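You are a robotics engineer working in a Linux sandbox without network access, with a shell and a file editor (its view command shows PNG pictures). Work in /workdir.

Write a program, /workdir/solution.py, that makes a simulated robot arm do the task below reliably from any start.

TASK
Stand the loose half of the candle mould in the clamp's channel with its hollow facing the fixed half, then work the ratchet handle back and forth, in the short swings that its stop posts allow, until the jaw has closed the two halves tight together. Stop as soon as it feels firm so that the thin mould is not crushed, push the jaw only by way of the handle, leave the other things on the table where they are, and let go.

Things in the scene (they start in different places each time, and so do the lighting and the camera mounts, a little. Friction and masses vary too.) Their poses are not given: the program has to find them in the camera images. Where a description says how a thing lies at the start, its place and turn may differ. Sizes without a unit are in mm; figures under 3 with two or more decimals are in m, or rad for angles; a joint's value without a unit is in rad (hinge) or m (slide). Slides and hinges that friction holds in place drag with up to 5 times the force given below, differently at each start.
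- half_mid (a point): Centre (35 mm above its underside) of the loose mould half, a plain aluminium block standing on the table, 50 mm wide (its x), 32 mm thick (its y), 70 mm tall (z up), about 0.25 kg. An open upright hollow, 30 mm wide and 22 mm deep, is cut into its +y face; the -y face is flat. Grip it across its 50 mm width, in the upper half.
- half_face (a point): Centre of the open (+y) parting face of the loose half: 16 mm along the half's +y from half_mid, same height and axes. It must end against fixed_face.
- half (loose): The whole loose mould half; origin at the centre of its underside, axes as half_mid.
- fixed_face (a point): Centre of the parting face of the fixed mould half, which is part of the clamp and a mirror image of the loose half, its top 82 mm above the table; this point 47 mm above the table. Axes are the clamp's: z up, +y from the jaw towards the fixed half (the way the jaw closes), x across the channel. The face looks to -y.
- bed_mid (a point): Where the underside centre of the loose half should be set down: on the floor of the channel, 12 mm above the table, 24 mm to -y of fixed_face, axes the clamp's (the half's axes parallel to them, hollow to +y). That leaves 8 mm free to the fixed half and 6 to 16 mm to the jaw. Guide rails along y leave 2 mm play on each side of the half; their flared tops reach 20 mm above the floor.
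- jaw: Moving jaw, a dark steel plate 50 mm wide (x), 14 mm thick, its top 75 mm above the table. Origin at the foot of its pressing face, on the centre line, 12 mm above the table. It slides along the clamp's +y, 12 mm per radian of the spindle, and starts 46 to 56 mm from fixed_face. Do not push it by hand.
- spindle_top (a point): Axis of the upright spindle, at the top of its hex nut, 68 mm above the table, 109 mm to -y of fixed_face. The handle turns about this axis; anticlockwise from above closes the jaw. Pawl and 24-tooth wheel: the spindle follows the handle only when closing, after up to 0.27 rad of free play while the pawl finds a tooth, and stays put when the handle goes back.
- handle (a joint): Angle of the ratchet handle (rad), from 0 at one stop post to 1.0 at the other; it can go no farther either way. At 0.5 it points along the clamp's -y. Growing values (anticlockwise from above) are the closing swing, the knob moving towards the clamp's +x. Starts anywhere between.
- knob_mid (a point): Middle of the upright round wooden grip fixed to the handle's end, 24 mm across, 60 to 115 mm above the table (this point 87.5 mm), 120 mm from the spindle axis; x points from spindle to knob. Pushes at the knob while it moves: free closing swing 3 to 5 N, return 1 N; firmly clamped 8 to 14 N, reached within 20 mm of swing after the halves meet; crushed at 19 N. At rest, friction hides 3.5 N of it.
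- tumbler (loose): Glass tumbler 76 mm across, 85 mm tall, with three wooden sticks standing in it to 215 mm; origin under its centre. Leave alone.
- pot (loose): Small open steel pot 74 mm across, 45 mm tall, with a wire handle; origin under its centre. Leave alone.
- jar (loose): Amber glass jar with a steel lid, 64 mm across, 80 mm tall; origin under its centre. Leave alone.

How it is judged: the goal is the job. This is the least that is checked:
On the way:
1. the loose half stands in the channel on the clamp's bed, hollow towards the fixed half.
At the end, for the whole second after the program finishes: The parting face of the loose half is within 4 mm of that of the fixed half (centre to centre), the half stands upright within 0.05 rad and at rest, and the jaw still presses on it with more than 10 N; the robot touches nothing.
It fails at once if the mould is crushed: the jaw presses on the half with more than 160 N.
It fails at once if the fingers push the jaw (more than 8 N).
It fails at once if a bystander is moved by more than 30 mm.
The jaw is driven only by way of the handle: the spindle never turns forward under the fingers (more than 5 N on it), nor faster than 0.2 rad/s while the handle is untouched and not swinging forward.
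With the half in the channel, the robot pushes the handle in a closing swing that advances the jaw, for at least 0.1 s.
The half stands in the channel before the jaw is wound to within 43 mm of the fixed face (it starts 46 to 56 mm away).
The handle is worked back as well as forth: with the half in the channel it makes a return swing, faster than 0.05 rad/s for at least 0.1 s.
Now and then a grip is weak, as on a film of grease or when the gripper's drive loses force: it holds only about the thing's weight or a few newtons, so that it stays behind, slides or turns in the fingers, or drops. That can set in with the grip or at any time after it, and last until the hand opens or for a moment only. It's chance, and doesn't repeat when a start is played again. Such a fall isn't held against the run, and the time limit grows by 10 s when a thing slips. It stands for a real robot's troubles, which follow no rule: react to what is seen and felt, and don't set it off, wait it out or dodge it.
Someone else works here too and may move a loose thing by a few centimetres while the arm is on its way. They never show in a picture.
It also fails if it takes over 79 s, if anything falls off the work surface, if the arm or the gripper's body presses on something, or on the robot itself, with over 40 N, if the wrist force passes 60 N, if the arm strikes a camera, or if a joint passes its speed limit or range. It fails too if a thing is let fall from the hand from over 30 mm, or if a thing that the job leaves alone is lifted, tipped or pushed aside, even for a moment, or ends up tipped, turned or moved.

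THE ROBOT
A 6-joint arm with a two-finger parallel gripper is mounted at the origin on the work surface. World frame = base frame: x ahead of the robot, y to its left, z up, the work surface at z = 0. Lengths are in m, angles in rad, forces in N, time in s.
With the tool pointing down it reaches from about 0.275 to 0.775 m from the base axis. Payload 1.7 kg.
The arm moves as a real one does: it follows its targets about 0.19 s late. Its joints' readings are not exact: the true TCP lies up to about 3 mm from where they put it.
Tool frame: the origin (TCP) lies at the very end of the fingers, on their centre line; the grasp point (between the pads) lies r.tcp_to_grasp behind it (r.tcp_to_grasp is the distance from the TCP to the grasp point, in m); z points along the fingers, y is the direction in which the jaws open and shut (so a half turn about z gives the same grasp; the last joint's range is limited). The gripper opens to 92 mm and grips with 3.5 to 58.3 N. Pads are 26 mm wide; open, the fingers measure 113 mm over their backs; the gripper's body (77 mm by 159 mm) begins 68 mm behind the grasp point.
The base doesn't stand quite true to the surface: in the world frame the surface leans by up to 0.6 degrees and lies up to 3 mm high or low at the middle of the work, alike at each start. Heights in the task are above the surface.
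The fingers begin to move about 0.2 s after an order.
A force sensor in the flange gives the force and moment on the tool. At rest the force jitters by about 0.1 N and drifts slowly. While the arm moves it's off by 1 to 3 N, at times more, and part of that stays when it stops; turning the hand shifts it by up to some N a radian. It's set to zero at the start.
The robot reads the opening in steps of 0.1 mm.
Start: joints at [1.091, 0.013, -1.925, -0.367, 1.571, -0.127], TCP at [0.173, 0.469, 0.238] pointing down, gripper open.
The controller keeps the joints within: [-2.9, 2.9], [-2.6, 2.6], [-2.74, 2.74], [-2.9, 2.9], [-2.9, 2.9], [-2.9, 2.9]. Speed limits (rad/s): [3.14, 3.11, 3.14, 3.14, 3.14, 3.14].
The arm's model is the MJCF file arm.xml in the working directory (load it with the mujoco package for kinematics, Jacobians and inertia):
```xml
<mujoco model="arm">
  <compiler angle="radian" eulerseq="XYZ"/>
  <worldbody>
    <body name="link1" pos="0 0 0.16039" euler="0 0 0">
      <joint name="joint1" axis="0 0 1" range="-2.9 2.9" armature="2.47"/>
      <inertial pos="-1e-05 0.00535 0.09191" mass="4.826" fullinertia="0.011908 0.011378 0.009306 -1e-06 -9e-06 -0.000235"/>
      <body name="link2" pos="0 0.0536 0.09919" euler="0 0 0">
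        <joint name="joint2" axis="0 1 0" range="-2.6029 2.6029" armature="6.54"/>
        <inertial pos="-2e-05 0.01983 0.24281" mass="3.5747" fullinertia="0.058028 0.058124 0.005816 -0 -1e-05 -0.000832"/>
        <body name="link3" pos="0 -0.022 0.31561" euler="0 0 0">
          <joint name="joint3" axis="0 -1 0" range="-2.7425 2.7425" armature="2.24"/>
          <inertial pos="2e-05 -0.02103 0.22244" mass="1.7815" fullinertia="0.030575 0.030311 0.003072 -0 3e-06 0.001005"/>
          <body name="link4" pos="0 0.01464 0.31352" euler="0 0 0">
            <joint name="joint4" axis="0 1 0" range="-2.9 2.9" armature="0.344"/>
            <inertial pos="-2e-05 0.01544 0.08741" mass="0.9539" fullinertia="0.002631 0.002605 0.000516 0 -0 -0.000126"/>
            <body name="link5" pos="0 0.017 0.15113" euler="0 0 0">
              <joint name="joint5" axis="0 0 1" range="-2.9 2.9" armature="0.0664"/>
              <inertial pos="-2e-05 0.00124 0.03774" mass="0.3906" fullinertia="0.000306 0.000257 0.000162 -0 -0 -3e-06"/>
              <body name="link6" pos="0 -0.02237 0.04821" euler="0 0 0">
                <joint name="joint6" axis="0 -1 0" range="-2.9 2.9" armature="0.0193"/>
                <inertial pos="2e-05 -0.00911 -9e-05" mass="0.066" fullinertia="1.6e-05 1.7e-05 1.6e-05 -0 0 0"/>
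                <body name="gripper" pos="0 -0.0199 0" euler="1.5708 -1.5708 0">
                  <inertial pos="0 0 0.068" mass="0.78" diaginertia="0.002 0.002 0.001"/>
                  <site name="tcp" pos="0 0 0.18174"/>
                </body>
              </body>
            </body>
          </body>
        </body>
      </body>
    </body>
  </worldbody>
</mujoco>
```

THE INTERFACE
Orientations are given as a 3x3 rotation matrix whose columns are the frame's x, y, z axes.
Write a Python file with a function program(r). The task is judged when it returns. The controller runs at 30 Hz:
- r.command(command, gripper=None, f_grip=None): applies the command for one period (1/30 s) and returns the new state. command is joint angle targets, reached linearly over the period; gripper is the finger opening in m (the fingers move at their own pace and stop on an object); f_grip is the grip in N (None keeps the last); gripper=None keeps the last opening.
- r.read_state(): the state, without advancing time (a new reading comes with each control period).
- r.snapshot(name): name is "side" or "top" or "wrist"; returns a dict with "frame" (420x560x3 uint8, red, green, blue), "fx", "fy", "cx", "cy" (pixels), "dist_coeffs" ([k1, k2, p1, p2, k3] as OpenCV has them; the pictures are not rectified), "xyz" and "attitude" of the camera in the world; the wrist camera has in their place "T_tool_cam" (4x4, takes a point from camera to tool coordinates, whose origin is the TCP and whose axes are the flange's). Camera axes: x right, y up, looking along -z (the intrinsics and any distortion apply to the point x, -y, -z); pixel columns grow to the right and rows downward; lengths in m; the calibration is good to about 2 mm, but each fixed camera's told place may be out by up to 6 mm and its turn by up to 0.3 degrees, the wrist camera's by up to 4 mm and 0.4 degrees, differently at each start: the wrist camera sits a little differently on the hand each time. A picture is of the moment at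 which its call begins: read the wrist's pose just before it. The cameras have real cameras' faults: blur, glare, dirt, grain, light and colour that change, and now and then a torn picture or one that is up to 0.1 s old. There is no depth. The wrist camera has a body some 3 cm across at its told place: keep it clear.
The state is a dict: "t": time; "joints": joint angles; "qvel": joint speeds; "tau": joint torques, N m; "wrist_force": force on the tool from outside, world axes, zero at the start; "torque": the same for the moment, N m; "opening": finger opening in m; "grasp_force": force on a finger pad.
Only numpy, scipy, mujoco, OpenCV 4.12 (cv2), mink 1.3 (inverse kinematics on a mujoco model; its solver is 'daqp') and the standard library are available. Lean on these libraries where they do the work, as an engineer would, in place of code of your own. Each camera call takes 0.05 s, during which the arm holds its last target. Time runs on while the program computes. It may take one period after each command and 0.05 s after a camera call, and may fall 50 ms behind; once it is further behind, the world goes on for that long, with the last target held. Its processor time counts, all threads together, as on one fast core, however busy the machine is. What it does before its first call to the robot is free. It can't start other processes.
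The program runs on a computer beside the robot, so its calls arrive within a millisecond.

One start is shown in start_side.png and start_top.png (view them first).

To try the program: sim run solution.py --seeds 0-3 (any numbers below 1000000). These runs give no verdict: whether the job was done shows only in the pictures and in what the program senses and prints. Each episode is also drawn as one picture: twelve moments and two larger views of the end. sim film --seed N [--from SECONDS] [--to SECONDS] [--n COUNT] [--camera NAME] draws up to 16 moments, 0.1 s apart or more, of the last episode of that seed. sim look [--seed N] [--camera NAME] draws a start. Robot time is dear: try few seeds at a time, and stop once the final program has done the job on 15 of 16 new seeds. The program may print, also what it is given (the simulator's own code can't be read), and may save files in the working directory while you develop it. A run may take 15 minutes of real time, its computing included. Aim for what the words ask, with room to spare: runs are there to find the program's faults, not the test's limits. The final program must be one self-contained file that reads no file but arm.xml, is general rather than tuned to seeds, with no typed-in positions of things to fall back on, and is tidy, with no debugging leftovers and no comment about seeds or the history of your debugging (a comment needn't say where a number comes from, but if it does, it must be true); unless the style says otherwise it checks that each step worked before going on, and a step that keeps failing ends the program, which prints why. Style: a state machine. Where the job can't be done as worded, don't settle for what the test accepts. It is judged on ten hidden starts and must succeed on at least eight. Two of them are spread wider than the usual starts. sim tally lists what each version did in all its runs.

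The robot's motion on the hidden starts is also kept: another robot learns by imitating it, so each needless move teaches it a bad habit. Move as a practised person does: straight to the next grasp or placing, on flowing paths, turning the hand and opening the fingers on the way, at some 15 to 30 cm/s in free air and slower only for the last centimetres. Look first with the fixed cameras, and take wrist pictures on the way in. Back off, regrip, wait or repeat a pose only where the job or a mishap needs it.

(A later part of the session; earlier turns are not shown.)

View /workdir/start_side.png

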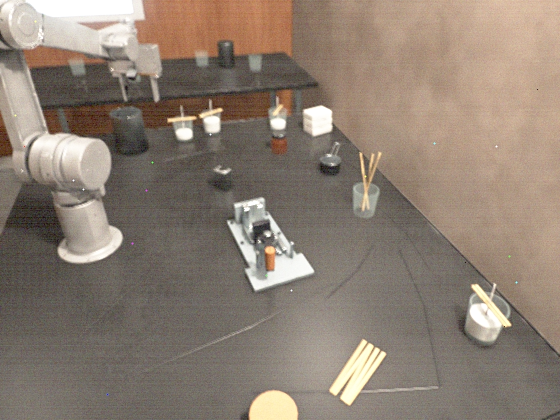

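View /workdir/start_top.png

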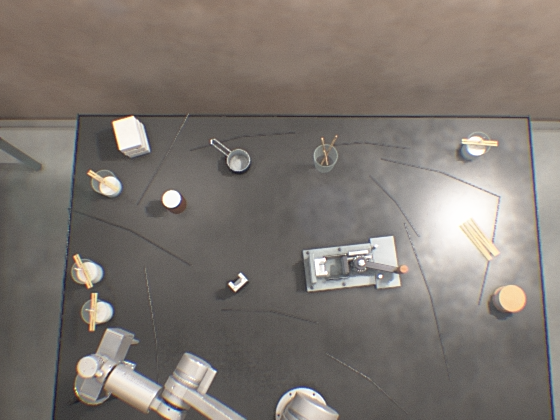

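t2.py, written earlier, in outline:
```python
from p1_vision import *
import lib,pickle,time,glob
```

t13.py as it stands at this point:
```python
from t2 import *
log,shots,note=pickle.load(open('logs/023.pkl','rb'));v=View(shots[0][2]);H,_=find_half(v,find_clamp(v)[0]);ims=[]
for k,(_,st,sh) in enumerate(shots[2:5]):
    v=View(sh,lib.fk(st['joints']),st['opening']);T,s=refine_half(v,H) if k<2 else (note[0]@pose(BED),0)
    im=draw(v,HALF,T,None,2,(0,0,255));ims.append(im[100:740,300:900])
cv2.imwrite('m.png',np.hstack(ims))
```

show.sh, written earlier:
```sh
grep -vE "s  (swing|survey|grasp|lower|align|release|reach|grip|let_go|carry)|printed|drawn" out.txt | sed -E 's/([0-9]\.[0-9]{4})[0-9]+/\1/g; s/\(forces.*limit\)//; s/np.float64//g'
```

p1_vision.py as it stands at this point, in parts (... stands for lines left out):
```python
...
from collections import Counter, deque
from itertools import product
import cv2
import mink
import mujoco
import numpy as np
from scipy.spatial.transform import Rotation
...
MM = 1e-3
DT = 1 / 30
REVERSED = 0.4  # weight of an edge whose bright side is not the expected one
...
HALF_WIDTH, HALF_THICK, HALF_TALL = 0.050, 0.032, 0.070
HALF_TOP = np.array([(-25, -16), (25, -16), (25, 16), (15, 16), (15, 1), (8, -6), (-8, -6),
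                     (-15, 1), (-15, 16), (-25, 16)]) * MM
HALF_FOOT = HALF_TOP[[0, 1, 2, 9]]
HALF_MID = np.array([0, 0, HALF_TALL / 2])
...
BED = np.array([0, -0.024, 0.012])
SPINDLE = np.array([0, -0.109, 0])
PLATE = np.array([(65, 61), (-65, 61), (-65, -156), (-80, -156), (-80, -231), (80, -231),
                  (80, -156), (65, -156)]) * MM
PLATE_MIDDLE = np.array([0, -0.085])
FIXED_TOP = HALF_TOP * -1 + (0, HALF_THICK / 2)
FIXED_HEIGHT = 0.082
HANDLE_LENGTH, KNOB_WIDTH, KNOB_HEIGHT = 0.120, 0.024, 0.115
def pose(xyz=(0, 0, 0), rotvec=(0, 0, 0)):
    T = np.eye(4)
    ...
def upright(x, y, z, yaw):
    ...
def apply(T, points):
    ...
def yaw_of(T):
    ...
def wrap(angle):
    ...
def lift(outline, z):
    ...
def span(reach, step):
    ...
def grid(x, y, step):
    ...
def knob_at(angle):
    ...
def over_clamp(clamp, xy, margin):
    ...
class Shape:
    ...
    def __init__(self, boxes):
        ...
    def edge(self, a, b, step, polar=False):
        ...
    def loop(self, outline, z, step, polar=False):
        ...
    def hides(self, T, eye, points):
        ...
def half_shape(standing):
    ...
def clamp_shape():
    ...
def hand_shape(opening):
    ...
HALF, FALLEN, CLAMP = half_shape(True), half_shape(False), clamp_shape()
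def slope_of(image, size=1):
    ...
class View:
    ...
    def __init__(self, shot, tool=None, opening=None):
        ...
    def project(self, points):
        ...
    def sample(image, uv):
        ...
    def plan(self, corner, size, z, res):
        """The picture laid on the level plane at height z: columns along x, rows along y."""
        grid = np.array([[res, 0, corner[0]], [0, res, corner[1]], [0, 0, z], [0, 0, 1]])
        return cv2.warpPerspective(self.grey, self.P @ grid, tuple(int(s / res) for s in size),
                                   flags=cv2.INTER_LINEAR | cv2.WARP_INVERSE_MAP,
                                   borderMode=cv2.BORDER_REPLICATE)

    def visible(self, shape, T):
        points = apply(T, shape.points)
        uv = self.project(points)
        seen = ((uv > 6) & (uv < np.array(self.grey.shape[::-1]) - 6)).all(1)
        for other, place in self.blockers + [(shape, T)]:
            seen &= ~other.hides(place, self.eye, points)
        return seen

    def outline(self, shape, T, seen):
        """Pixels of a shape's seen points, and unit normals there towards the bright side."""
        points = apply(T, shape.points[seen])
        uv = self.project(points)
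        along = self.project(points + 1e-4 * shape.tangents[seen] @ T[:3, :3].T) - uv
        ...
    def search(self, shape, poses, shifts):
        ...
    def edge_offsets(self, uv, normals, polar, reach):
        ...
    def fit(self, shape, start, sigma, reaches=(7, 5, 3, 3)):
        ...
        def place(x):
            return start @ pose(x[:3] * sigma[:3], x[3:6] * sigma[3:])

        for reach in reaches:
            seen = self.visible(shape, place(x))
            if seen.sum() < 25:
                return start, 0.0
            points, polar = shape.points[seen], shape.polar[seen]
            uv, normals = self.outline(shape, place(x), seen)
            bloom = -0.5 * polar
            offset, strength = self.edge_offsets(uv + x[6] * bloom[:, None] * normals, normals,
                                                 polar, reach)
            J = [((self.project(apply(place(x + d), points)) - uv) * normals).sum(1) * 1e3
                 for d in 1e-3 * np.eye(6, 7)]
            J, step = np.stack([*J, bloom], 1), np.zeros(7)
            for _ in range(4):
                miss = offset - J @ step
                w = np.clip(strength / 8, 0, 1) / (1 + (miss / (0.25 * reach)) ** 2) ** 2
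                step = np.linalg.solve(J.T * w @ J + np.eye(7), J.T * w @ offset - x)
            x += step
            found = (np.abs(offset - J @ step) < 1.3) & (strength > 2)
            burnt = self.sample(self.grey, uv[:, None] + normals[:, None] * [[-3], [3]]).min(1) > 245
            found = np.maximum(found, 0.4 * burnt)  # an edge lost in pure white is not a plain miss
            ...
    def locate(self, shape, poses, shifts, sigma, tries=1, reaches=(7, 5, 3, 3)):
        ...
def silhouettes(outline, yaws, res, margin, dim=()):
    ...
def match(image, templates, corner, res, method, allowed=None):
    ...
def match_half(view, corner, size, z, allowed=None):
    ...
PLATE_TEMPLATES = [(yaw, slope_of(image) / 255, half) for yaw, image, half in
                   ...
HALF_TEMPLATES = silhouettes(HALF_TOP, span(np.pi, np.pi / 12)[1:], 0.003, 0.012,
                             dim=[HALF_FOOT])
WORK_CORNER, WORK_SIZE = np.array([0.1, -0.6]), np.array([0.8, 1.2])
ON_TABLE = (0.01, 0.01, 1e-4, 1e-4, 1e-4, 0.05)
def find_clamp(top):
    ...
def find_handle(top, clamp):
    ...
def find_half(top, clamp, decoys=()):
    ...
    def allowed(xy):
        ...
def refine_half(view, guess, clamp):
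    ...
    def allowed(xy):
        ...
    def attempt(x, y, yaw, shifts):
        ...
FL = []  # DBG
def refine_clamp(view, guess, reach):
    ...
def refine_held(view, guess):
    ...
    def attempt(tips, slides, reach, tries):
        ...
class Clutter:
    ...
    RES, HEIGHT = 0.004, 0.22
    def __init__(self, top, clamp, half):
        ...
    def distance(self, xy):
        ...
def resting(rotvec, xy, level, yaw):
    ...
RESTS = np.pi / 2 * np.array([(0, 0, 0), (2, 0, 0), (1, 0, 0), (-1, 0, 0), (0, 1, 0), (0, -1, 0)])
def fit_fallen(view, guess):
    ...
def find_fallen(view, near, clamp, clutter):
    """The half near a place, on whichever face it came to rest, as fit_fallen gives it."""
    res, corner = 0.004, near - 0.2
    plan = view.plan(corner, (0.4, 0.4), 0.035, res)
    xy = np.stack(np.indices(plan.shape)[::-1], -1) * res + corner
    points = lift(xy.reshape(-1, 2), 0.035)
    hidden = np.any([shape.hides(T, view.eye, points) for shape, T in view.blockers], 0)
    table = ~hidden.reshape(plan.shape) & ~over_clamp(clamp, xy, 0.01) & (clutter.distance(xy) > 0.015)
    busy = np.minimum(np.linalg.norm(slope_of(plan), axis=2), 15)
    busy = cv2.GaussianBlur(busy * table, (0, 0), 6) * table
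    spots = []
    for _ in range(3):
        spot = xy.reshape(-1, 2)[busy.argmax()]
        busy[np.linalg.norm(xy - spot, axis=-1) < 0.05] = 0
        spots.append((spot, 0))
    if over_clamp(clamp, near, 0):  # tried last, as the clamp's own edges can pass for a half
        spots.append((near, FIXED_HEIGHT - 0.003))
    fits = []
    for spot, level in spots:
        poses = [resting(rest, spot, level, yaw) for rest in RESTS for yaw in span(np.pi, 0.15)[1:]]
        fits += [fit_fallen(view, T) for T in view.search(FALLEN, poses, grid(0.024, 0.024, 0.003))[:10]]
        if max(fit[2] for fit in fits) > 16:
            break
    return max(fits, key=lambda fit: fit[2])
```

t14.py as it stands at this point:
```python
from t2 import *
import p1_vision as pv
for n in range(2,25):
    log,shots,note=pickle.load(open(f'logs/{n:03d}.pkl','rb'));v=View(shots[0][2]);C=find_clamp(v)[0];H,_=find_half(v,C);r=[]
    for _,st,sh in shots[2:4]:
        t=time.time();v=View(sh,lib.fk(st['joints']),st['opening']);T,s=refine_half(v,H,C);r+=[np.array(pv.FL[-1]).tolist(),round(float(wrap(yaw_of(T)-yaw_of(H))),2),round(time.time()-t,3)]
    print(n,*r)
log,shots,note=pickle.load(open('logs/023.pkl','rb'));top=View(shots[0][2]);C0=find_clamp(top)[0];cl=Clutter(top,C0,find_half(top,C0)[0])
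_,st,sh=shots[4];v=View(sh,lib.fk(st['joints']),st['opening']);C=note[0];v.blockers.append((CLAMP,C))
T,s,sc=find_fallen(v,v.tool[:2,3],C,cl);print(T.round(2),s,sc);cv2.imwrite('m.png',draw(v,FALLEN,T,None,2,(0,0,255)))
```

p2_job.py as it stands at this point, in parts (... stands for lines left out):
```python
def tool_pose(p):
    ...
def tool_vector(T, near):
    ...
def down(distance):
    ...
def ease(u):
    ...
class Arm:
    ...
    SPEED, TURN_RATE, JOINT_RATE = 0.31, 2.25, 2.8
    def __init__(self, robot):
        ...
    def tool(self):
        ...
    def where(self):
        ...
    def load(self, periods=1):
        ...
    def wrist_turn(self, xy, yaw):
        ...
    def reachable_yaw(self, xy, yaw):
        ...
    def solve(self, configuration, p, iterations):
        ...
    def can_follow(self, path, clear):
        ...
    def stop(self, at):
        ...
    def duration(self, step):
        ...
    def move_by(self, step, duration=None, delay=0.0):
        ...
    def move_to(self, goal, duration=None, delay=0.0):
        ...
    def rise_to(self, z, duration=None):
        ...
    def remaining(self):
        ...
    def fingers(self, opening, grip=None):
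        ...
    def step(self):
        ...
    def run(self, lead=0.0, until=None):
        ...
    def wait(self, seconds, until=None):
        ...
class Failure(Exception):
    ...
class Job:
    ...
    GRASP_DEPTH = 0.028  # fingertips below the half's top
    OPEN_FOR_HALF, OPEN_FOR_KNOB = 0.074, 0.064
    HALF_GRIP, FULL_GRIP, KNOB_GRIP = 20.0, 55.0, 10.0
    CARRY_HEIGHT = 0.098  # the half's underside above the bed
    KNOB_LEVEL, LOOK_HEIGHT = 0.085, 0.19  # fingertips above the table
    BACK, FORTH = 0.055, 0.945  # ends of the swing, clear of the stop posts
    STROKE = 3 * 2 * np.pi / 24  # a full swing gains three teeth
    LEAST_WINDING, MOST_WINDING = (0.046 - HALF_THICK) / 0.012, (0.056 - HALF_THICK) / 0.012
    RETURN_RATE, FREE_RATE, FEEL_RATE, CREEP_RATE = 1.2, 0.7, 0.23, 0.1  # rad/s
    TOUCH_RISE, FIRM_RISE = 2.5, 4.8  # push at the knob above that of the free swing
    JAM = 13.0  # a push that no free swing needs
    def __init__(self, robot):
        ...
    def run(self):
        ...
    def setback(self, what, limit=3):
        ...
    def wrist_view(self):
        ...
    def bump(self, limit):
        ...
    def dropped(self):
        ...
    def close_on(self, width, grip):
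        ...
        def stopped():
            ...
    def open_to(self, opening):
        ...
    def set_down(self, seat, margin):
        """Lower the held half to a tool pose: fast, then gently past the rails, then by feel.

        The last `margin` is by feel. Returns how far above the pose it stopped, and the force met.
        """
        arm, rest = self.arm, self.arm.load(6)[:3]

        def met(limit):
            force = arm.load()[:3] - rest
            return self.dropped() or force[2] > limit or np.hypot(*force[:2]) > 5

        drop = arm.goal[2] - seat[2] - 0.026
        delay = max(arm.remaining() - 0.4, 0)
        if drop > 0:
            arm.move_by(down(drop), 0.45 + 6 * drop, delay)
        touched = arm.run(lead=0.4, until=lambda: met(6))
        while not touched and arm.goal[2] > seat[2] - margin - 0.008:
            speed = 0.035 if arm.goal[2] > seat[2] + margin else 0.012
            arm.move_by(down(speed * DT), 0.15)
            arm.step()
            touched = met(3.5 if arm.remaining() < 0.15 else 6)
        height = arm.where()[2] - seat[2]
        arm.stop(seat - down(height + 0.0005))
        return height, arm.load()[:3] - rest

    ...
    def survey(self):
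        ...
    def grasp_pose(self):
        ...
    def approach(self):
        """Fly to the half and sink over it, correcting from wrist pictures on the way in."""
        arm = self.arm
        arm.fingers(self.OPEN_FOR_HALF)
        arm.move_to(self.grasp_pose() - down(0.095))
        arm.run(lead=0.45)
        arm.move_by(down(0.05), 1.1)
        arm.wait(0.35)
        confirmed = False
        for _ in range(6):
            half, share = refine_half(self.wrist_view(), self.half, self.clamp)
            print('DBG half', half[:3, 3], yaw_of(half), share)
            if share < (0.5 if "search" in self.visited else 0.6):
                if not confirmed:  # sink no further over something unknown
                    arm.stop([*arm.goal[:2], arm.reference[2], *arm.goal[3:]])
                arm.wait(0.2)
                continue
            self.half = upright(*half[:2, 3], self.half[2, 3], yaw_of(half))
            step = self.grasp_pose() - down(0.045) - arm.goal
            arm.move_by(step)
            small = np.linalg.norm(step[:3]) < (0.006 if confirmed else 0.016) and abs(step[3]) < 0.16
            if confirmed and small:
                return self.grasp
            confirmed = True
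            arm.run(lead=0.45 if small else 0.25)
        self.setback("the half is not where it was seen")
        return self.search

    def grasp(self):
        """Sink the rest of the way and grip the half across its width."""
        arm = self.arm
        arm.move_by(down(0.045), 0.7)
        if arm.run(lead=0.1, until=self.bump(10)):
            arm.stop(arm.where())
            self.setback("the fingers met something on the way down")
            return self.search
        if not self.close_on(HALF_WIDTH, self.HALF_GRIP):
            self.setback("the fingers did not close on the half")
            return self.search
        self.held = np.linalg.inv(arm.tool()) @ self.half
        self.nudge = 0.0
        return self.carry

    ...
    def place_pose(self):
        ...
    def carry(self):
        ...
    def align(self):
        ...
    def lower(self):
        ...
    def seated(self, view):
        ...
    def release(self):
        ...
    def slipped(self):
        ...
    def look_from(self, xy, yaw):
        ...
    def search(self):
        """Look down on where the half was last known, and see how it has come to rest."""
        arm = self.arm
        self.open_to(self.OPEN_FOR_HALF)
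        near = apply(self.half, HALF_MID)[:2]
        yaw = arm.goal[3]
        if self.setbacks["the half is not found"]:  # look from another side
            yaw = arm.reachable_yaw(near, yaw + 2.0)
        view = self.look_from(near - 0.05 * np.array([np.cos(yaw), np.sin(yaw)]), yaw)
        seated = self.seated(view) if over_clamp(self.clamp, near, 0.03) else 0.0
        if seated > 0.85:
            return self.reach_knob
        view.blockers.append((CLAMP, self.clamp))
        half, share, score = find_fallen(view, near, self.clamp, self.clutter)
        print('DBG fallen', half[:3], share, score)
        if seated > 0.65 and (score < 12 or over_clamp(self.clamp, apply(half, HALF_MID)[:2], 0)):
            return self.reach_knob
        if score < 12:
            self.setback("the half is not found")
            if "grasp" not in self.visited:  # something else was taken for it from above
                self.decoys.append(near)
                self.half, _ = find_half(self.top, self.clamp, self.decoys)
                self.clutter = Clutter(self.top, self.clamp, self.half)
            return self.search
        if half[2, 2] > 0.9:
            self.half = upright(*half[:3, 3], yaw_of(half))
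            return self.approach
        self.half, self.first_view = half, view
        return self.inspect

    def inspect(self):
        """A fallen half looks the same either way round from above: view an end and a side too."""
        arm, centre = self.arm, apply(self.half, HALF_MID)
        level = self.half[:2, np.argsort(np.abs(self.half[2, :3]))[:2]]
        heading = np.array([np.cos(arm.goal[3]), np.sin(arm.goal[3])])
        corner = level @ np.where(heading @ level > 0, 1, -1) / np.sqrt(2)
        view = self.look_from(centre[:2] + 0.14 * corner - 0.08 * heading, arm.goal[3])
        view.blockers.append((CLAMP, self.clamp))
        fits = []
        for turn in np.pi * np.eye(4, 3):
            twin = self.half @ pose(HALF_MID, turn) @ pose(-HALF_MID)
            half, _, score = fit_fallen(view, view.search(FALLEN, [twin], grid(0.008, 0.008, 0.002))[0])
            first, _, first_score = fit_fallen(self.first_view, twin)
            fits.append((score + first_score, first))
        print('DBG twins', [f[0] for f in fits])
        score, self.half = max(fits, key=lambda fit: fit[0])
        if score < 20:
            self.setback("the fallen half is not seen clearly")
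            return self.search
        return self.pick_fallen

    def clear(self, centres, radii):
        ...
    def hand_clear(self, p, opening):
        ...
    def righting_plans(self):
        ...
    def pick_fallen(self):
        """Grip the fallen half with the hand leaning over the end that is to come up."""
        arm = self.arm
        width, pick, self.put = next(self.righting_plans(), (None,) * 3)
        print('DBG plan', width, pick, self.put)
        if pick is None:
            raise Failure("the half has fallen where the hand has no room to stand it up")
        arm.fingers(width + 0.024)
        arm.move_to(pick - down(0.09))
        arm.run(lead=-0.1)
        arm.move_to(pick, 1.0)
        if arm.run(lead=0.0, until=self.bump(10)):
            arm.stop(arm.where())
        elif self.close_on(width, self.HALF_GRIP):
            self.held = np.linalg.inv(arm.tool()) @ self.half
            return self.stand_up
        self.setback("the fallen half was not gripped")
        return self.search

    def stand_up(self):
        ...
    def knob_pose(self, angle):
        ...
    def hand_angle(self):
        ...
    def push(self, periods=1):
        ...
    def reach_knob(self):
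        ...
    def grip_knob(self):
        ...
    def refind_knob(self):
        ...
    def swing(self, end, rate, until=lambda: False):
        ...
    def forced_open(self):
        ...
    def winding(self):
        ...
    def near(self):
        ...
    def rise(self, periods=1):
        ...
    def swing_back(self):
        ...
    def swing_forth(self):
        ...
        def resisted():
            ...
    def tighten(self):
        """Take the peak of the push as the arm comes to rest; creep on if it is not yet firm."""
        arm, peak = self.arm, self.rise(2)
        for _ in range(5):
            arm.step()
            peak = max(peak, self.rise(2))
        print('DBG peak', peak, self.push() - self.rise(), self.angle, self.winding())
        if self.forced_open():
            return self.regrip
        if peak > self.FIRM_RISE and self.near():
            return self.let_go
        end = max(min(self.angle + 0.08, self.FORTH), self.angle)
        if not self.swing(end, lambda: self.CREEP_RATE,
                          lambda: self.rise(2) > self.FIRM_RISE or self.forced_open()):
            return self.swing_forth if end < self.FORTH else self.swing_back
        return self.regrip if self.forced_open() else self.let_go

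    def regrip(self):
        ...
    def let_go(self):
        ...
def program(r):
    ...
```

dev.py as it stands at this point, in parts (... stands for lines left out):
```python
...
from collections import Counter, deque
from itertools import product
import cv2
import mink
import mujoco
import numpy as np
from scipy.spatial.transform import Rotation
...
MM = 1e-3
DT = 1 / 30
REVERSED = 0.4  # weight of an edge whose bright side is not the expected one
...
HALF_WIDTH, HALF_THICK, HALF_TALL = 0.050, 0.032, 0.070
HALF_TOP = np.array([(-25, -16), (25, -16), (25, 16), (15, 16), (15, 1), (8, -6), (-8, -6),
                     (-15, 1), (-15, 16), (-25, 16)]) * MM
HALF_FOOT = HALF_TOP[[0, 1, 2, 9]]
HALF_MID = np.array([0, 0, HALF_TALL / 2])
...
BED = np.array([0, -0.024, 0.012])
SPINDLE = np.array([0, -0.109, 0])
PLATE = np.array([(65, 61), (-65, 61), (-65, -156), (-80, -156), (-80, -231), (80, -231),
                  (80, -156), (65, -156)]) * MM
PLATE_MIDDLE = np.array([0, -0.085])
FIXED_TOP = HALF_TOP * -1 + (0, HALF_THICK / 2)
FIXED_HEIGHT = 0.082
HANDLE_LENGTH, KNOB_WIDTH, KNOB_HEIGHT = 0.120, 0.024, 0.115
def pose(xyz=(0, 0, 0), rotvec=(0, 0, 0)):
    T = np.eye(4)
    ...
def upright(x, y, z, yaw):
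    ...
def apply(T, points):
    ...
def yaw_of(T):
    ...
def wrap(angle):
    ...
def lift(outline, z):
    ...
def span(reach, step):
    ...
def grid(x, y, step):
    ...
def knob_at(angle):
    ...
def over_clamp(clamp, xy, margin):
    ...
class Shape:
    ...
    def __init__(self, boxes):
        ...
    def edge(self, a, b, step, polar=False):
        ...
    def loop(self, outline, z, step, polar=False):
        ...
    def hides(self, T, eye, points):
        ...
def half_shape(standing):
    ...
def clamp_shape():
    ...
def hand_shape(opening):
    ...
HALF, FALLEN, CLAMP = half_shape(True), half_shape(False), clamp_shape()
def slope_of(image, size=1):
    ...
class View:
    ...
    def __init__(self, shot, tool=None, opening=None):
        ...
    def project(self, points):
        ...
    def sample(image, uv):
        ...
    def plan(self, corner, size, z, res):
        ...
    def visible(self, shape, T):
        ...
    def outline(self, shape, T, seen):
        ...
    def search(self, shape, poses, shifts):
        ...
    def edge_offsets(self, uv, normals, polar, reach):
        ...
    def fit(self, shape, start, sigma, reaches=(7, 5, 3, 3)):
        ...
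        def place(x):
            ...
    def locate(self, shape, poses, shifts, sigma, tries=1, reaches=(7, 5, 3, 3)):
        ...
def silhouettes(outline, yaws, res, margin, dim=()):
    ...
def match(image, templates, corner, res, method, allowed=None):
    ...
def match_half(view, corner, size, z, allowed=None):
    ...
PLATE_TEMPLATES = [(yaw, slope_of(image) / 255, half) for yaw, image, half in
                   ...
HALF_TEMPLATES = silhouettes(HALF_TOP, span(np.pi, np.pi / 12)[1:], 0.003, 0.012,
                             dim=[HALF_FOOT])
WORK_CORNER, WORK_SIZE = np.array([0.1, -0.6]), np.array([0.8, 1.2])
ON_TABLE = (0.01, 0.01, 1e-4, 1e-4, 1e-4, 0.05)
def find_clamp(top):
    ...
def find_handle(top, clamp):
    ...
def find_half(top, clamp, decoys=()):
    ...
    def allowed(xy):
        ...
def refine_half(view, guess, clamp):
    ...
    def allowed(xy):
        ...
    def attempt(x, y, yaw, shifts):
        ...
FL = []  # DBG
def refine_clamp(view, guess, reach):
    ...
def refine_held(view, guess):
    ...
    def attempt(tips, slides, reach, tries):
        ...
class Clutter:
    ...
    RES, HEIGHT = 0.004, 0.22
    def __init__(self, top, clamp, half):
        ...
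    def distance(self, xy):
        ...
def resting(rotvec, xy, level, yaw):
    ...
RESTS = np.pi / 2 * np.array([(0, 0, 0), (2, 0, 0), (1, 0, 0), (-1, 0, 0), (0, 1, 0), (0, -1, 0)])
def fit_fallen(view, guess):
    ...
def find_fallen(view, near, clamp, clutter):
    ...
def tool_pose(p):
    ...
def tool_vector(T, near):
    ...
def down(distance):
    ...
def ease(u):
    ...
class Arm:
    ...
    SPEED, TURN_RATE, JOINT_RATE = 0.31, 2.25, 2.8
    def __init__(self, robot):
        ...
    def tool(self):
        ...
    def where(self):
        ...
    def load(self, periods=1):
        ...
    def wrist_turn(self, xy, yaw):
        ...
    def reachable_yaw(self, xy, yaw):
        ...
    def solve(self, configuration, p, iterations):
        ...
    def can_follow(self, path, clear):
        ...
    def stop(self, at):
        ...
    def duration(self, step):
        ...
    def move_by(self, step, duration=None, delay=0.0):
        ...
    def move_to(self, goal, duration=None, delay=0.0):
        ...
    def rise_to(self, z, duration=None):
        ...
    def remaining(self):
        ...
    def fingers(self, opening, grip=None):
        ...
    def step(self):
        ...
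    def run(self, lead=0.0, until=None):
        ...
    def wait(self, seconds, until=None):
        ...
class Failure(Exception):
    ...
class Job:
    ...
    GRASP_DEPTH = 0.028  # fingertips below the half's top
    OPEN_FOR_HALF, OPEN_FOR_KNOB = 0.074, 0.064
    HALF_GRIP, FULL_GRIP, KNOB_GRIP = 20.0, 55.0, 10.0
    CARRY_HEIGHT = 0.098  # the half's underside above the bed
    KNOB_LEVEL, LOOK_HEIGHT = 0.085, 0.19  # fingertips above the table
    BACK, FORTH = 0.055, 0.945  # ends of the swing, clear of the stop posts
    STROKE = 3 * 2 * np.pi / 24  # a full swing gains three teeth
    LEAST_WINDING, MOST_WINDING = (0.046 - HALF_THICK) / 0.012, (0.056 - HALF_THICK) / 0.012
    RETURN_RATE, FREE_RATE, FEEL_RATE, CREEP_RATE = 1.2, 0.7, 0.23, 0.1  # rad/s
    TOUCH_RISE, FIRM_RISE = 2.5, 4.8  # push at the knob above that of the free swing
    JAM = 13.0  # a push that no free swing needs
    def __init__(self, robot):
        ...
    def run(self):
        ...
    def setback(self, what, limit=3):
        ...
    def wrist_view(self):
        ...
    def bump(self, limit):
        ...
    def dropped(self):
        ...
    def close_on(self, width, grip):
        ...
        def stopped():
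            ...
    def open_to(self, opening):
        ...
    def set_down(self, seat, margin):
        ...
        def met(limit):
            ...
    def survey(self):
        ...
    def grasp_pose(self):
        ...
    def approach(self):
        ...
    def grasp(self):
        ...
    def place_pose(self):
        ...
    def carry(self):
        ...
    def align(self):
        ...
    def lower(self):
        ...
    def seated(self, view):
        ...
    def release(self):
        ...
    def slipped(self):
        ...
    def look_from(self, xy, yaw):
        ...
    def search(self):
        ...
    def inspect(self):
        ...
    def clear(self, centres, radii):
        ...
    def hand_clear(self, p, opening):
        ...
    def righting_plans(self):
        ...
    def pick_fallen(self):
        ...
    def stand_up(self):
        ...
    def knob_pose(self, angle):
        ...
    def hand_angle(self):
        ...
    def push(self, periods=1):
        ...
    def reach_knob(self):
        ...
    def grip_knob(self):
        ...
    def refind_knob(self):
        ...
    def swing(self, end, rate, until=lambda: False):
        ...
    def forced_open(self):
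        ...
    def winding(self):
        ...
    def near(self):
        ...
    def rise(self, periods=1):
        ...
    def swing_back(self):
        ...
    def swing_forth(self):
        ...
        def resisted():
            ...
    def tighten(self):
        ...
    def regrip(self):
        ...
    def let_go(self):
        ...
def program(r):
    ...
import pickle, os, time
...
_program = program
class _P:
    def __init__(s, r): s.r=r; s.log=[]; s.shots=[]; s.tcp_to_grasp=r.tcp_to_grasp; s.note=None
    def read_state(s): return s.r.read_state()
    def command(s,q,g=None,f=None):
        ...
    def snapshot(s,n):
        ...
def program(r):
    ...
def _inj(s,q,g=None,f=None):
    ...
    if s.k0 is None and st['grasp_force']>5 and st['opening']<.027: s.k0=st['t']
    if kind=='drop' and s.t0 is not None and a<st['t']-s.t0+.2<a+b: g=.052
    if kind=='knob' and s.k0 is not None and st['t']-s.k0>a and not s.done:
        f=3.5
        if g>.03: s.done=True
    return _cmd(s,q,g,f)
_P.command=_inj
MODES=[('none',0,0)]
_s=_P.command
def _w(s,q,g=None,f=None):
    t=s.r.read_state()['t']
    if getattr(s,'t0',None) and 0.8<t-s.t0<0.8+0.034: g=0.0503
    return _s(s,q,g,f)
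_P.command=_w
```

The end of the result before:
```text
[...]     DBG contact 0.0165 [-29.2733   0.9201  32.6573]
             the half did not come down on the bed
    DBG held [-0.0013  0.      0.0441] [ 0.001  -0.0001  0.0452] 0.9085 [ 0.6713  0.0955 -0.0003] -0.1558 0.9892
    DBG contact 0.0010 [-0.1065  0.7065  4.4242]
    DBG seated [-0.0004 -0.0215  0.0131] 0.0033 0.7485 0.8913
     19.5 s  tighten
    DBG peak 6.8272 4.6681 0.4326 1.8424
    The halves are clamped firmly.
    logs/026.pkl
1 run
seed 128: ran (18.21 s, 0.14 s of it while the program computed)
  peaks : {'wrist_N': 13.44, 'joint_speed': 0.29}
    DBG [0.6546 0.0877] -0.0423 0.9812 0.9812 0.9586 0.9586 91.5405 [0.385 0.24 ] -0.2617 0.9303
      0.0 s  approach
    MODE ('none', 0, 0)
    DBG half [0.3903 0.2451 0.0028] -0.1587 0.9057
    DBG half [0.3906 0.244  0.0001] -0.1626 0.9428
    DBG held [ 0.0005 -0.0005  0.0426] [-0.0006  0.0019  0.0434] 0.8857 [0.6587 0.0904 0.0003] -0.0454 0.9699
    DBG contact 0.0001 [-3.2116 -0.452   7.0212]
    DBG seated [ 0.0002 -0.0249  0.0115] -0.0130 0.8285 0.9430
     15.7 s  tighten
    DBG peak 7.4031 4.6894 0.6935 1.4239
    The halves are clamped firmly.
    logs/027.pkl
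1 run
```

```bash
cd /workdir; cat > t13.py <<'E'
from t2 import *
np.set_printoptions(precision=3,suppress=True)
log,shots,note=pickle.load(open('logs/025.pkl','rb'));v=View(shots[0][2]);C=find_clamp(v)[0];H=upright(.511,.1,-.002,-2.3);ims=[]
for k,(_,st,sh) in enumerate(shots[4:7]):
    v=View(sh,lib.fk(st['joints']),st['opening']);T,s=refine_half(v,H,C)
    im=draw(v,HALF,T,None,2,(0,0,255));ims.append(im[100:740,300:900])
cv2.imwrite('m.png',np.hstack(ims))
for q,g,s in log[-8:]:print(lib.fk(s['joints'])[:3,3],s['wrist_force'])
E
python t13.py
```

View /workdir/m.png

```text
[0.511 0.098 0.063] [ 1.122 -3.115 -0.096]
[0.511 0.098 0.059] [ 0.663 -2.48   0.41 ]
[0.51  0.098 0.055] [ 0.869 -2.707  0.156]
[0.51  0.098 0.052] [-14.674  -3.309  45.763]
[0.513 0.097 0.052] [-12.147  -3.123  51.583]
[0.516 0.098 0.052] [-12.664  -4.095  47.837]
[0.517 0.097 0.052] [-14.567  -5.786  62.2  ]
[0.518 0.098 0.052] [-12.693  -5.048  58.597]
```

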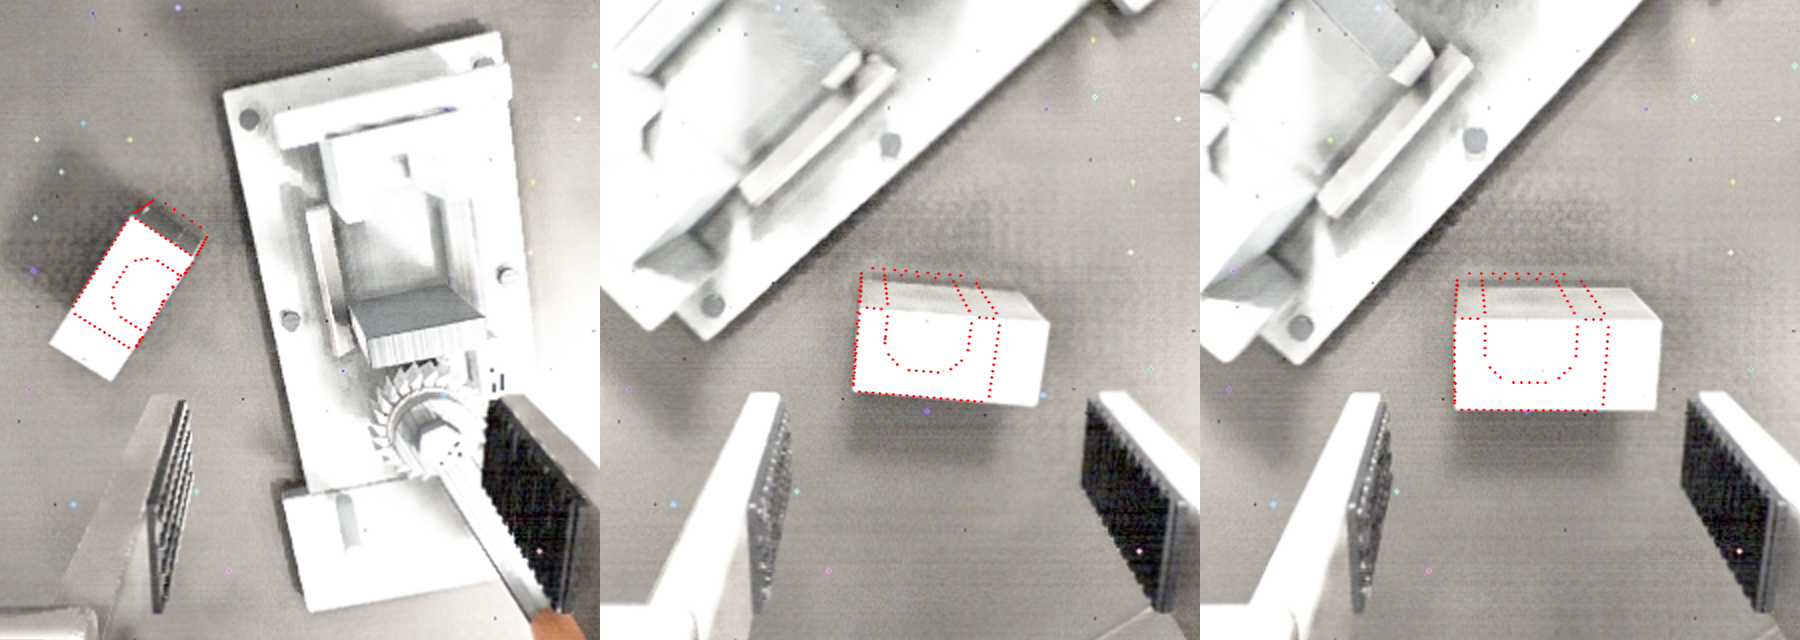

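```bash
cd /workdir; python - <<'E'
def rep(a,b):
    global s
    assert s.count(a)==1,(s.count(a),a)
    s=s.replace(a,b)
def cut(a,b,new):
    global s
    i=s.index(a);j=s.index(b,i);s=s[:i]+new+s[j:]
s=open('p1_vision.py').read()
cut("        poses = [resting(rest","        if max(fit[2]",'''        for rest in RESTS:
            poses = [resting(rest, spot, level, yaw) for yaw in span(np.pi, 0.15)[1:]]
            fits += [fit_fallen(view, T)
                     for T in view.search(FALLEN, poses, grid(0.033, 0.033, 0.003))[:3]]
        print('DBG',spot,level,np.round([[f[1],f[2]] for f in fits[-18:]],2).T)
''')
rep("np.maximum(found, 0.4 * burnt)","np.maximum(found, 0.4 * burnt * polar)")
open('p1_vision.py','w').write(s)
E
cat > t15.py <<'E'
from t2 import *
np.set_printoptions(precision=2,suppress=True,linewidth=200)
ims=[]
for n,k in [(25,4),(23,4),(16,4),(17,4),(18,4),(19,5)]:
    log,shots,note=pickle.load(open(f'logs/{n:03d}.pkl','rb'));top=View(shots[0][2]);C0=find_clamp(top)[0];cl=Clutter(top,C0,find_half(top,C0)[0])
    _,st,sh=shots[k];v=View(sh,lib.fk(st['joints']),st['opening']);C,s=refine_clamp(v,C0,.0225)
    if s<.75:C=C0
    v.blockers.append((CLAMP,C));t=time.time()
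    T,s,sc=find_fallen(v,v.tool[:2,3]+(.05*v.tool[:2,0] if n==25 else 0),C,cl);print(n,T[2],s,sc,time.time()-t);ims.append(draw(v,FALLEN,T,None,1,(0,0,255)))
cv2.imwrite('m.png',np.vstack([np.hstack(ims[:3]),np.hstack(ims[3:])]))
E
OMP_NUM_THREADS=1 python t15.py
```

View /workdir/m.png

```text
DBG [0.73 0.33] 0 [[ 0.  0.  0.  0.  0.  0.]
 [-0. -0. -0. -0. -0. -0.]]
DBG [0.72 0.28] 0 [[ 0.   0.   0.   0.   0.   0.   0.   0.   0.   0.   0.   0. ]
 [-0.  -0.  -0.  -0.  -0.  -0.  -0.  -0.  -0.  -1.1 -0.  -0. ]]
DBG [0.5  0.13] 0 [[  0.61   0.61   0.47   0.72   0.73   0.68   0.45   0.44   0.49   0.67   0.61   0.42   0.69   0.9    0.71   0.77   0.65   0.5 ]
 [  6.45   5.9   -7.8   12.75  13.75   8.35 -10.85 -12.81  -7.1    8.5    5.25 -10.75  14.1   26.65   9.87  16.52  10.1   -3.2 ]]
25 [-1.    0.    0.    0.03] 0.8961038961038961 26.649999999999995 1.056687831878662
DBG [0.5  0.14] 0 [[  0.5    0.38   0.55   0.64   0.54   0.45   0.5    0.52   0.47   0.55   0.57   0.62   0.64   0.65   0.56   0.69   0.58   0.49]
 [ -4.8  -15.7    0.1    6.31  -0.55  -8.65  -5.7   -4.1  -10.95   0.05   1.5    5.45   7.2    8.45   0.75  13.75   1.8   -4.95]]
DBG [0.72 0.25] 0 [[  0.32   0.38   0.44   0.48   0.48   0.53   0.5    0.34   0.36   0.41   0.52   0.21   0.5    0.21   0.31   0.35   0.23   0.47]
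 [-22.68 -17.85 -11.75  -5.75  -5.75  -1.75  -6.95 -22.4  -22.35 -11.75  -3.35 -25.15  -4.   -25.15 -23.35 -16.75 -20.2   -8.48]]
DBG [0.72 0.3 ] 0 [[  0.54   0.43   0.57   0.38   0.36   0.46   0.61   0.5    0.4    0.3    0.67   0.47   0.44   0.38   0.4    0.5    0.     0.44]
 [ -0.3   -8.5    0.8   -6.83  -8.2   -4.8    3.3   -2.2  -10.4   -7.5    5.47  -4.45  -6.35  -5.6   -6.1   -2.1  -13.2   -3.8 ]]
DBG [0.59 0.13] 0.079 [[  0.47   0.56   0.45   0.45   0.41   0.55   0.41   0.49   0.35   0.47   0.57   0.67   0.63   0.49   0.39   0.65   0.39   0.41]
 [ -7.43   0.75  -8.95 -10.5  -14.    -0.1  -17.95  -6.75 -20.75  -6.19   1.4   10.25   6.95  -6.1  -15.25  12.35 -12.45 -10.9 ]]
23 [1.   0.   0.   0.02] 0.6947368421052632 13.75 3.0390655994415283
DBG [0.46 0.19] 0 [[  0.38   0.41   0.37   0.52   0.53   0.55   0.83   0.77   0.5    0.84   0.67   0.85   0.77   0.73   0.57   0.53   0.5    0.67]
 [-18.6  -17.65 -19.12  -2.75  -1.75  -0.4   36.05  25.65  -6.95  27.65  10.25  28.65  21.65  17.65   2.5   -2.95  -5.95  10.25]]
16 [ 0.    1.   -0.    0.02] 0.8294573643410853 36.05 0.86507248878479
DBG [0.8  0.03] 0 [[ 0.  0.  0.  0.  0.  0.]
 [-0. -0. -0. -0. -0. -0.]]
DBG [0.77 0.07] 0 [[ 0.  0.  0.  0.  0.  0.  0.  0.  0.  0.  0.  0.]
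 [-0. -0. -0. -0. -0. -0. -0. -0. -0. -0. -0. -0.]]
DBG [0.55 0.21] 0 [[  0.53   0.46   0.48   0.65   0.58   0.61   0.5    0.52   0.47   0.67   0.44   0.39   0.86   0.64   0.72   0.91   0.6    0.79]
 [ -2.95 -10.7   -7.6    8.25   2.25   6.95  -6.85  -3.7  -10.3    9.1  -10.25 -12.45  29.65   9.5   17.1   30.25   7.05  20.25]]
17 [1.   0.   0.   0.03] 0.9058823529411765 30.249999999999996 1.0695114135742188
DBG [0.61 0.41] 0 [[  0.31   0.35   0.23   0.33   0.37   0.3    0.32   0.39   0.19   0.37   0.29   0.25   0.37   0.43   0.23   0.38   0.32   0.3 ]
 [ -8.25 -17.4  -19.32 -12.68  -7.65 -14.35 -14.75 -10.2  -25.24  -9.7  -13.05 -18.    -8.3   -5.2  -15.08 -12.78 -16.7  -17.5 ]]
DBG [0.43 0.2 ] 0 [[  0.31   0.55   0.32   0.51   0.44   0.51   0.37   0.33   0.43   0.45   0.41   0.55   0.8    0.84   0.42   0.77   0.77   0.58]
 [-30.95   0.05 -26.8   -3.95 -11.95  -3.75 -22.95 -26.   -14.95  -8.75 -13.35  -0.35  32.05  24.25 -16.95  23.6   21.65   3.6 ]]
18 [-1.   -0.   -0.    0.02] 0.7984496124031008 32.04999999999999 1.800079107284546
DBG [0.66 0.17] 0 [[  0.36   0.32   0.32   0.38   0.38   0.44   0.43   0.35   0.36   0.49   0.52   0.35   0.45   0.38   0.66   0.32   0.26   0.5 ]
 [-23.85 -29.3  -24.4  -18.95 -17.85 -12.4   -7.85 -12.75 -16.2   -4.6   -1.4  -13.4   -9.45 -18.4    7.6  -24.95 -24.75  -4.2 ]]
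DBG [0.62 0.21] 0 [[  0.34   0.32   0.23   0.22   0.55   0.2    0.4    0.4    0.4    0.38   0.39   0.35   0.49   0.36   0.58   0.39   0.53   0.29]
 [-15.15 -15.4  -24.03 -21.85  -0.1  -23.3  -11.25 -12.75 -14.05  -8.4   -9.55  -7.35  -2.55 -19.85   1.35 -11.5   -0.75 -22.2 ]]
DBG [0.62 0.27] 0 [[  0.4    0.4    0.4    0.38   0.39   0.35   0.49   0.36   0.58   0.39   0.53   0.29   0.     0.     0.     0.     0.     0.  ]
 [-11.25 -12.75 -14.05  -8.4   -9.55  -7.35  -2.55 -19.85   1.35 -11.5   -0.75 -22.2   -0.    -0.    -0.    -0.    -0.    -0.  ]]
DBG [0.5  0.07] 0.079 [[  0.46   0.52   0.32   0.54   0.41   0.42   0.45   0.48   0.56   0.56   0.49   0.49   0.32   0.49   0.39   0.47   0.38   0.4 ]
 [-10.33  -3.2  -26.9   -0.6   -9.84 -13.1  -10.75  -7.85   0.83   0.95  -4.05  -4.6  -19.62  -3.66  -9.83  -5.5  -12.7  -11.25]]
19 [-1.    0.   -0.    0.02] 0.6617647058823529 7.599999999999996 2.427483081817627
```

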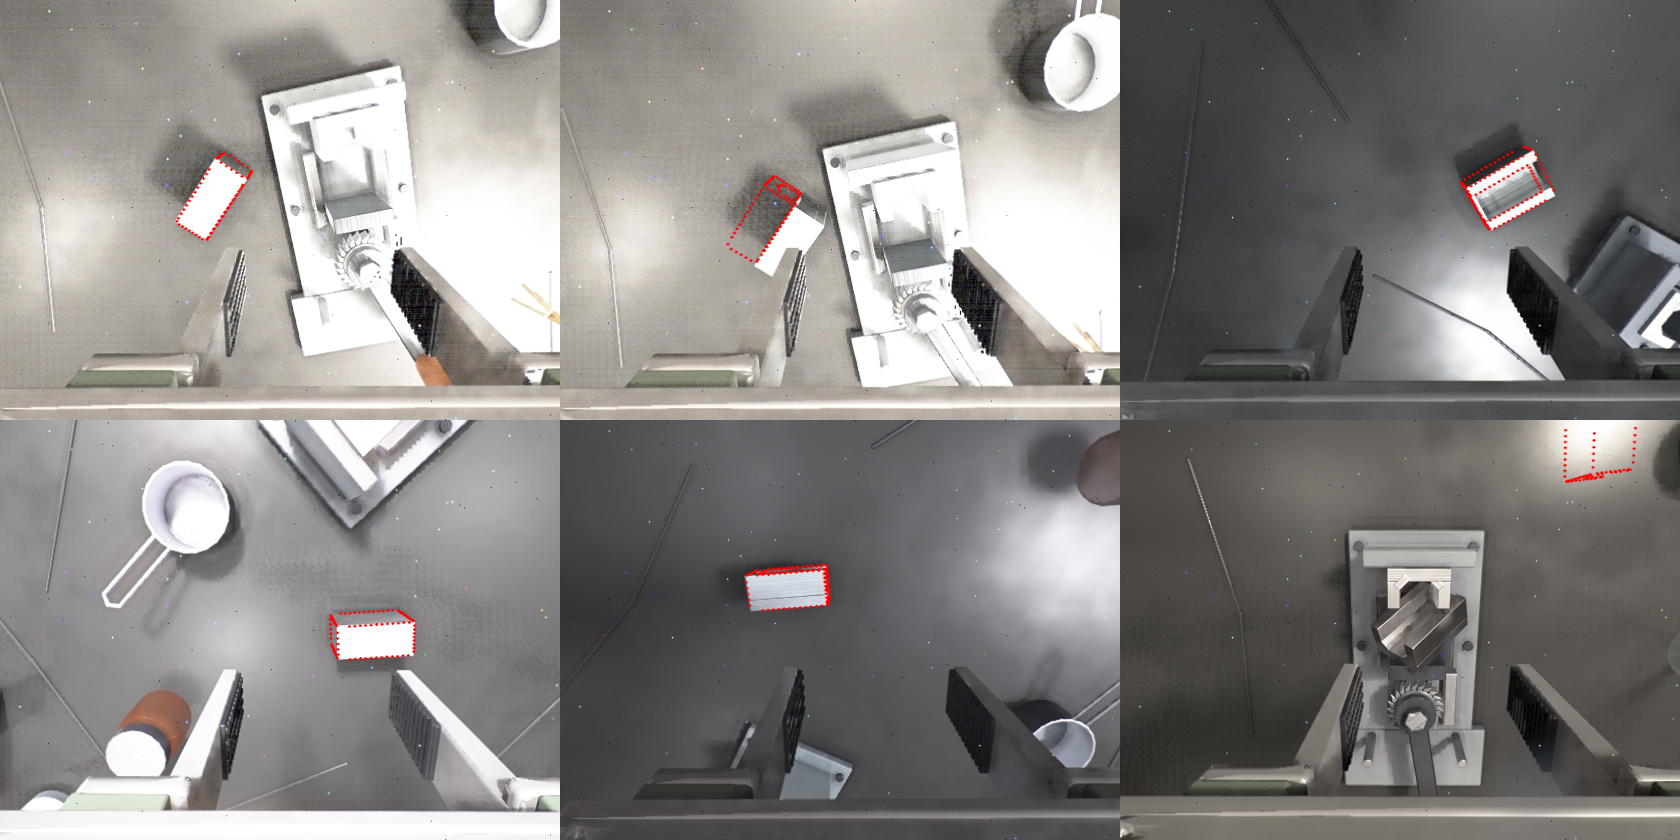

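```bash
cd /workdir; python - <<'E'
def rep(a,b,n=1):
    global s
    assert s.count(a)==n,(s.count(a),a)
    s=s.replace(a,b)
def cut(a,b,new):
    global s
    i=s.index(a);j=s.index(b,i);s=s[:i]+new+s[j:]
s=open('p1_vision.py').read()
rep("        print('DBG',spot,level,np.round([[f[1],f[2]] for f in fits[-18:]],2).T)\n","")
rep("for fit in fits) > 16:","for fit in fits) > FALLEN_SEEN:")
rep("RESTS = ","FALLEN_SEEN = 18  # the score from fit_fallen above which a pose is believed\nRESTS = ")
rep('''    def visible(self, shape, T):
        points = apply(T, shape.points)
        uv = self.project(points)
        seen = ((uv > 6) & (uv < np.array(self.grey.shape[::-1]) - 6)).all(1)
        for other, place in self.blockers + [(shape, T)]:
            seen &= ~other.hides(place, self.eye, points)
        return seen
''','''    def sees(self, points):
        """Which world points are in the picture and not behind a known blocker."""
        uv = self.project(points)
        seen = ((uv > 6) & (uv < np.array(self.grey.shape[::-1]) - 6)).all(1)
        for shape, T in self.blockers:
            seen &= ~shape.hides(T, self.eye, points)
        return seen

    def visible(self, shape, T):
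        points = apply(T, shape.points)
        return self.sees(points) & ~shape.hides(T, self.eye, points)
''')
cut("    points = lift(xy.reshape","    busy = np.minimum",'''    table = view.sees(lift(xy.reshape(-1, 2), 0.035)).reshape(plan.shape)
    table &= ~over_clamp(clamp, xy, 0.01) & (clutter.distance(xy) > 0.015)
''')
open('p1_vision.py','w').write(s)
s=open('p2_job.py').read()
rep("score < 12","score < FALLEN_SEEN",2)
rep("if score < 20:","if score < 1.5 * FALLEN_SEEN:")
rep("arm.run(lead=0.4, until=lambda: met(6))","arm.run(lead=0.2, until=lambda: met(6))")
rep("speed = 0.035 if","speed = 0.03 if")
rep('''        arm.move_by(down(0.045), 0.7)
        if arm.run(lead=0.1, until=self.bump(10)):
''','''        arm.move_by(down(0.045), 2.5 if "search" in self.visited else 0.7)  # wary after a fall
        if arm.run(lead=0.1, until=self.bump(8)):
''')
rep('''        arm.move_to(pick, 1.0)
        if arm.run(lead=0.0, until=self.bump(10)):
''','''        arm.move_by(down(0.045), 0.7)
        arm.move_to(pick, 2.5)
        if arm.run(lead=0.1, until=self.bump(8)):
''')
rep('''(0.5 if "search" in self.visited else 0.6)''','0.55')
rep('''        if peak > self.FIRM_RISE and self.near():
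''','''        print(f"         the push at the knob rose by {peak:.1f} N")
        if peak > self.FIRM_RISE and self.near():
''')
open('p2_job.py','w').write(s)
E
mk(){ cat p1_vision.py p2_job.py p3_dev.py p4_inject.py > dev.py; printf "MODES=$1\n$3\n" >> dev.py; sim run dev.py --seeds $2 > out.txt; sh show.sh; }
mk "[('drop',1.3,0.034)]" 160 ""
mk "[('none',0,0)]" 125 "_c=Job.carry\ndef carry(s):\n    s.nudge=0.005\n    return _c(s)\nJob.carry=carry"
```

```text
seed 160: ran (49.25 s, 0.75 s of it while the program computed)
  peaks : {'wrist_N': 34.04, 'joint_speed': 0.78}; upsets: ['half was moved 26 mm at 2.2 s']
    DBG [0.6195 0.1171] 0.0738 0.9812 0.9765 0.8692 0.8666 68.0135 [0.499 0.183] -1.5707 0.9140
      0.0 s  approach
    MODE ('drop', 1.3, 0.034)
    DBG half [0.5138 0.2133 0.007 ] -1.6534 0.7800
    DBG half [0.5145 0.2129 0.006 ] -1.6562 0.8114
      5.8 s  slipped
             the half slipped out of the fingers
      5.8 s  search
    DBG seated [-0.0028 -0.0157  0.0139] 0.0071 0.76 0.8767
    DBG fallen [[ 0.      0.7474 -0.6644  0.5251]
     [-0.0001 -0.6644 -0.7474  0.1209]
     [-1.      0.0001  0.      0.0296]] 0.8961 26.6499
      7.0 s  inspect
    DBG twins [(32.9499), (34.2999), (50.1999), (36.8999)]
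      8.8 s  pick_fallen
    DBG plan 0.032 [ 0.4995  0.0923  0.0371 -2.2983  0.75  ] [ 0.5045  0.0873  0.0392 -1.2983 -0.8208]
     15.2 s  stand_up
     22.0 s  approach
    DBG half [0.5102 0.0768 0.004 ] 1.8552 0.9914
    DBG half [0.5103 0.0766 0.0037] 1.8578 0.9914
    DBG held [-0.     -0.0002  0.0421] [0.0002 0.0012 0.0385] 0.76 [0.6237 0.1314 0.0042] 0.0821 0.8848
    DBG contact 0.0670 [-2.8362 -5.8821 30.1931]
             the half did not come down on the bed
    DBG held [ 0.0002 -0.      0.0385] [-0.0026 -0.0002  0.0351] 0.6714 [0.6249 0.1321 0.0025] 0.0818 0.8431
    DBG contact 0.0692 [-7.7373 -0.7948 15.9956]
             the half did not come down on the bed
    DBG held [-0.0026 -0.      0.0351] [-0.0084 -0.0003  0.0317] 0.7457 [0.6244 0.1328 0.0022] 0.0817 0.8740
    DBG contact 0.0696 [-6.0897 -4.3676 33.3729]
             the half did not come down on the bed
    DBG held [-0.0084 -0.      0.0317] [-0.0122 -0.      0.0281] 0.8200 [0.6239 0.133  0.0031] 0.0812 0.8148
    DBG contact 0.0687 [-7.5432 -3.6473 34.2527]
             the half did not come down on the bed
    DBG held [-0.0122  0.      0.0281] [-0.0157 -0.0001  0.0239] 0.7400 [0.6244 0.1224 0.0016] 0.0811 0.9300
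    DBG contact 0.0035 [-0.0729  0.1937  5.8248]
    DBG seated [-0.0009 -0.021   0.013 ] -0.0044 0.8742 0.9075
     46.7 s  tighten
    DBG peak 5.6202 4.6737 0.1661 1.6818
             the push at the knob rose by 5.6 N
    The halves are clamped firmly.
    logs/028.pkl
1 run
seed 125: ran (23.93 s, 0.13 s of it while the program computed)
  peaks : {'wrist_N': 52.02, 'joint_speed': 0.32}; upsets: ['half was moved 32 mm at 1.3 s']
    DBG [0.665  0.0951] -0.1570 0.9859 0.9812 0.1609 0.1608 46.0540 [0.436 0.375] 1.3089 0.9145
      0.0 s  approach
    MODE ('none', 0, 0)
    DBG half [ 0.472   0.3911 -0.0031] 1.2657 0.8685
    DBG half [ 0.4716  0.3905 -0.0023] 1.2694 0.9571
    DBG held [-0.0002  0.0002  0.0426] [-0.0003  0.0012  0.0444] 0.8657 [ 0.6703  0.0971 -0.0016] -0.1561 0.9680
    DBG contact 0.0168 [-2.8294 -0.0271  4.2756]
             the half did not come down on the bed
    DBG held [-0.0003  0.      0.0444] [ 0.0001 -0.0001  0.044 ] 0.8714 [ 0.6713  0.0955 -0.0001] -0.1557 0.9782
    DBG contact 0.0155 [-16.07     1.4888  19.62  ]
             the half did not come down on the bed
    DBG held [0.0001 0.0001 0.044 ] [0.0005 0.0001 0.0442] 0.88 [ 0.6712  0.0957 -0.0001] -0.1555 0.9687
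    DBG contact 0.0010 [-0.7164  0.2989  3.9302]
    DBG seated [ 0.0009 -0.0225  0.0134] 0.0057 0.8285 0.9438
     21.4 s  tighten
    DBG peak 6.4939 4.7123 0.4323 1.8422
             the push at the knob rose by 6.5 N
    The halves are clamped firmly.
    logs/029.pkl
1 run
```

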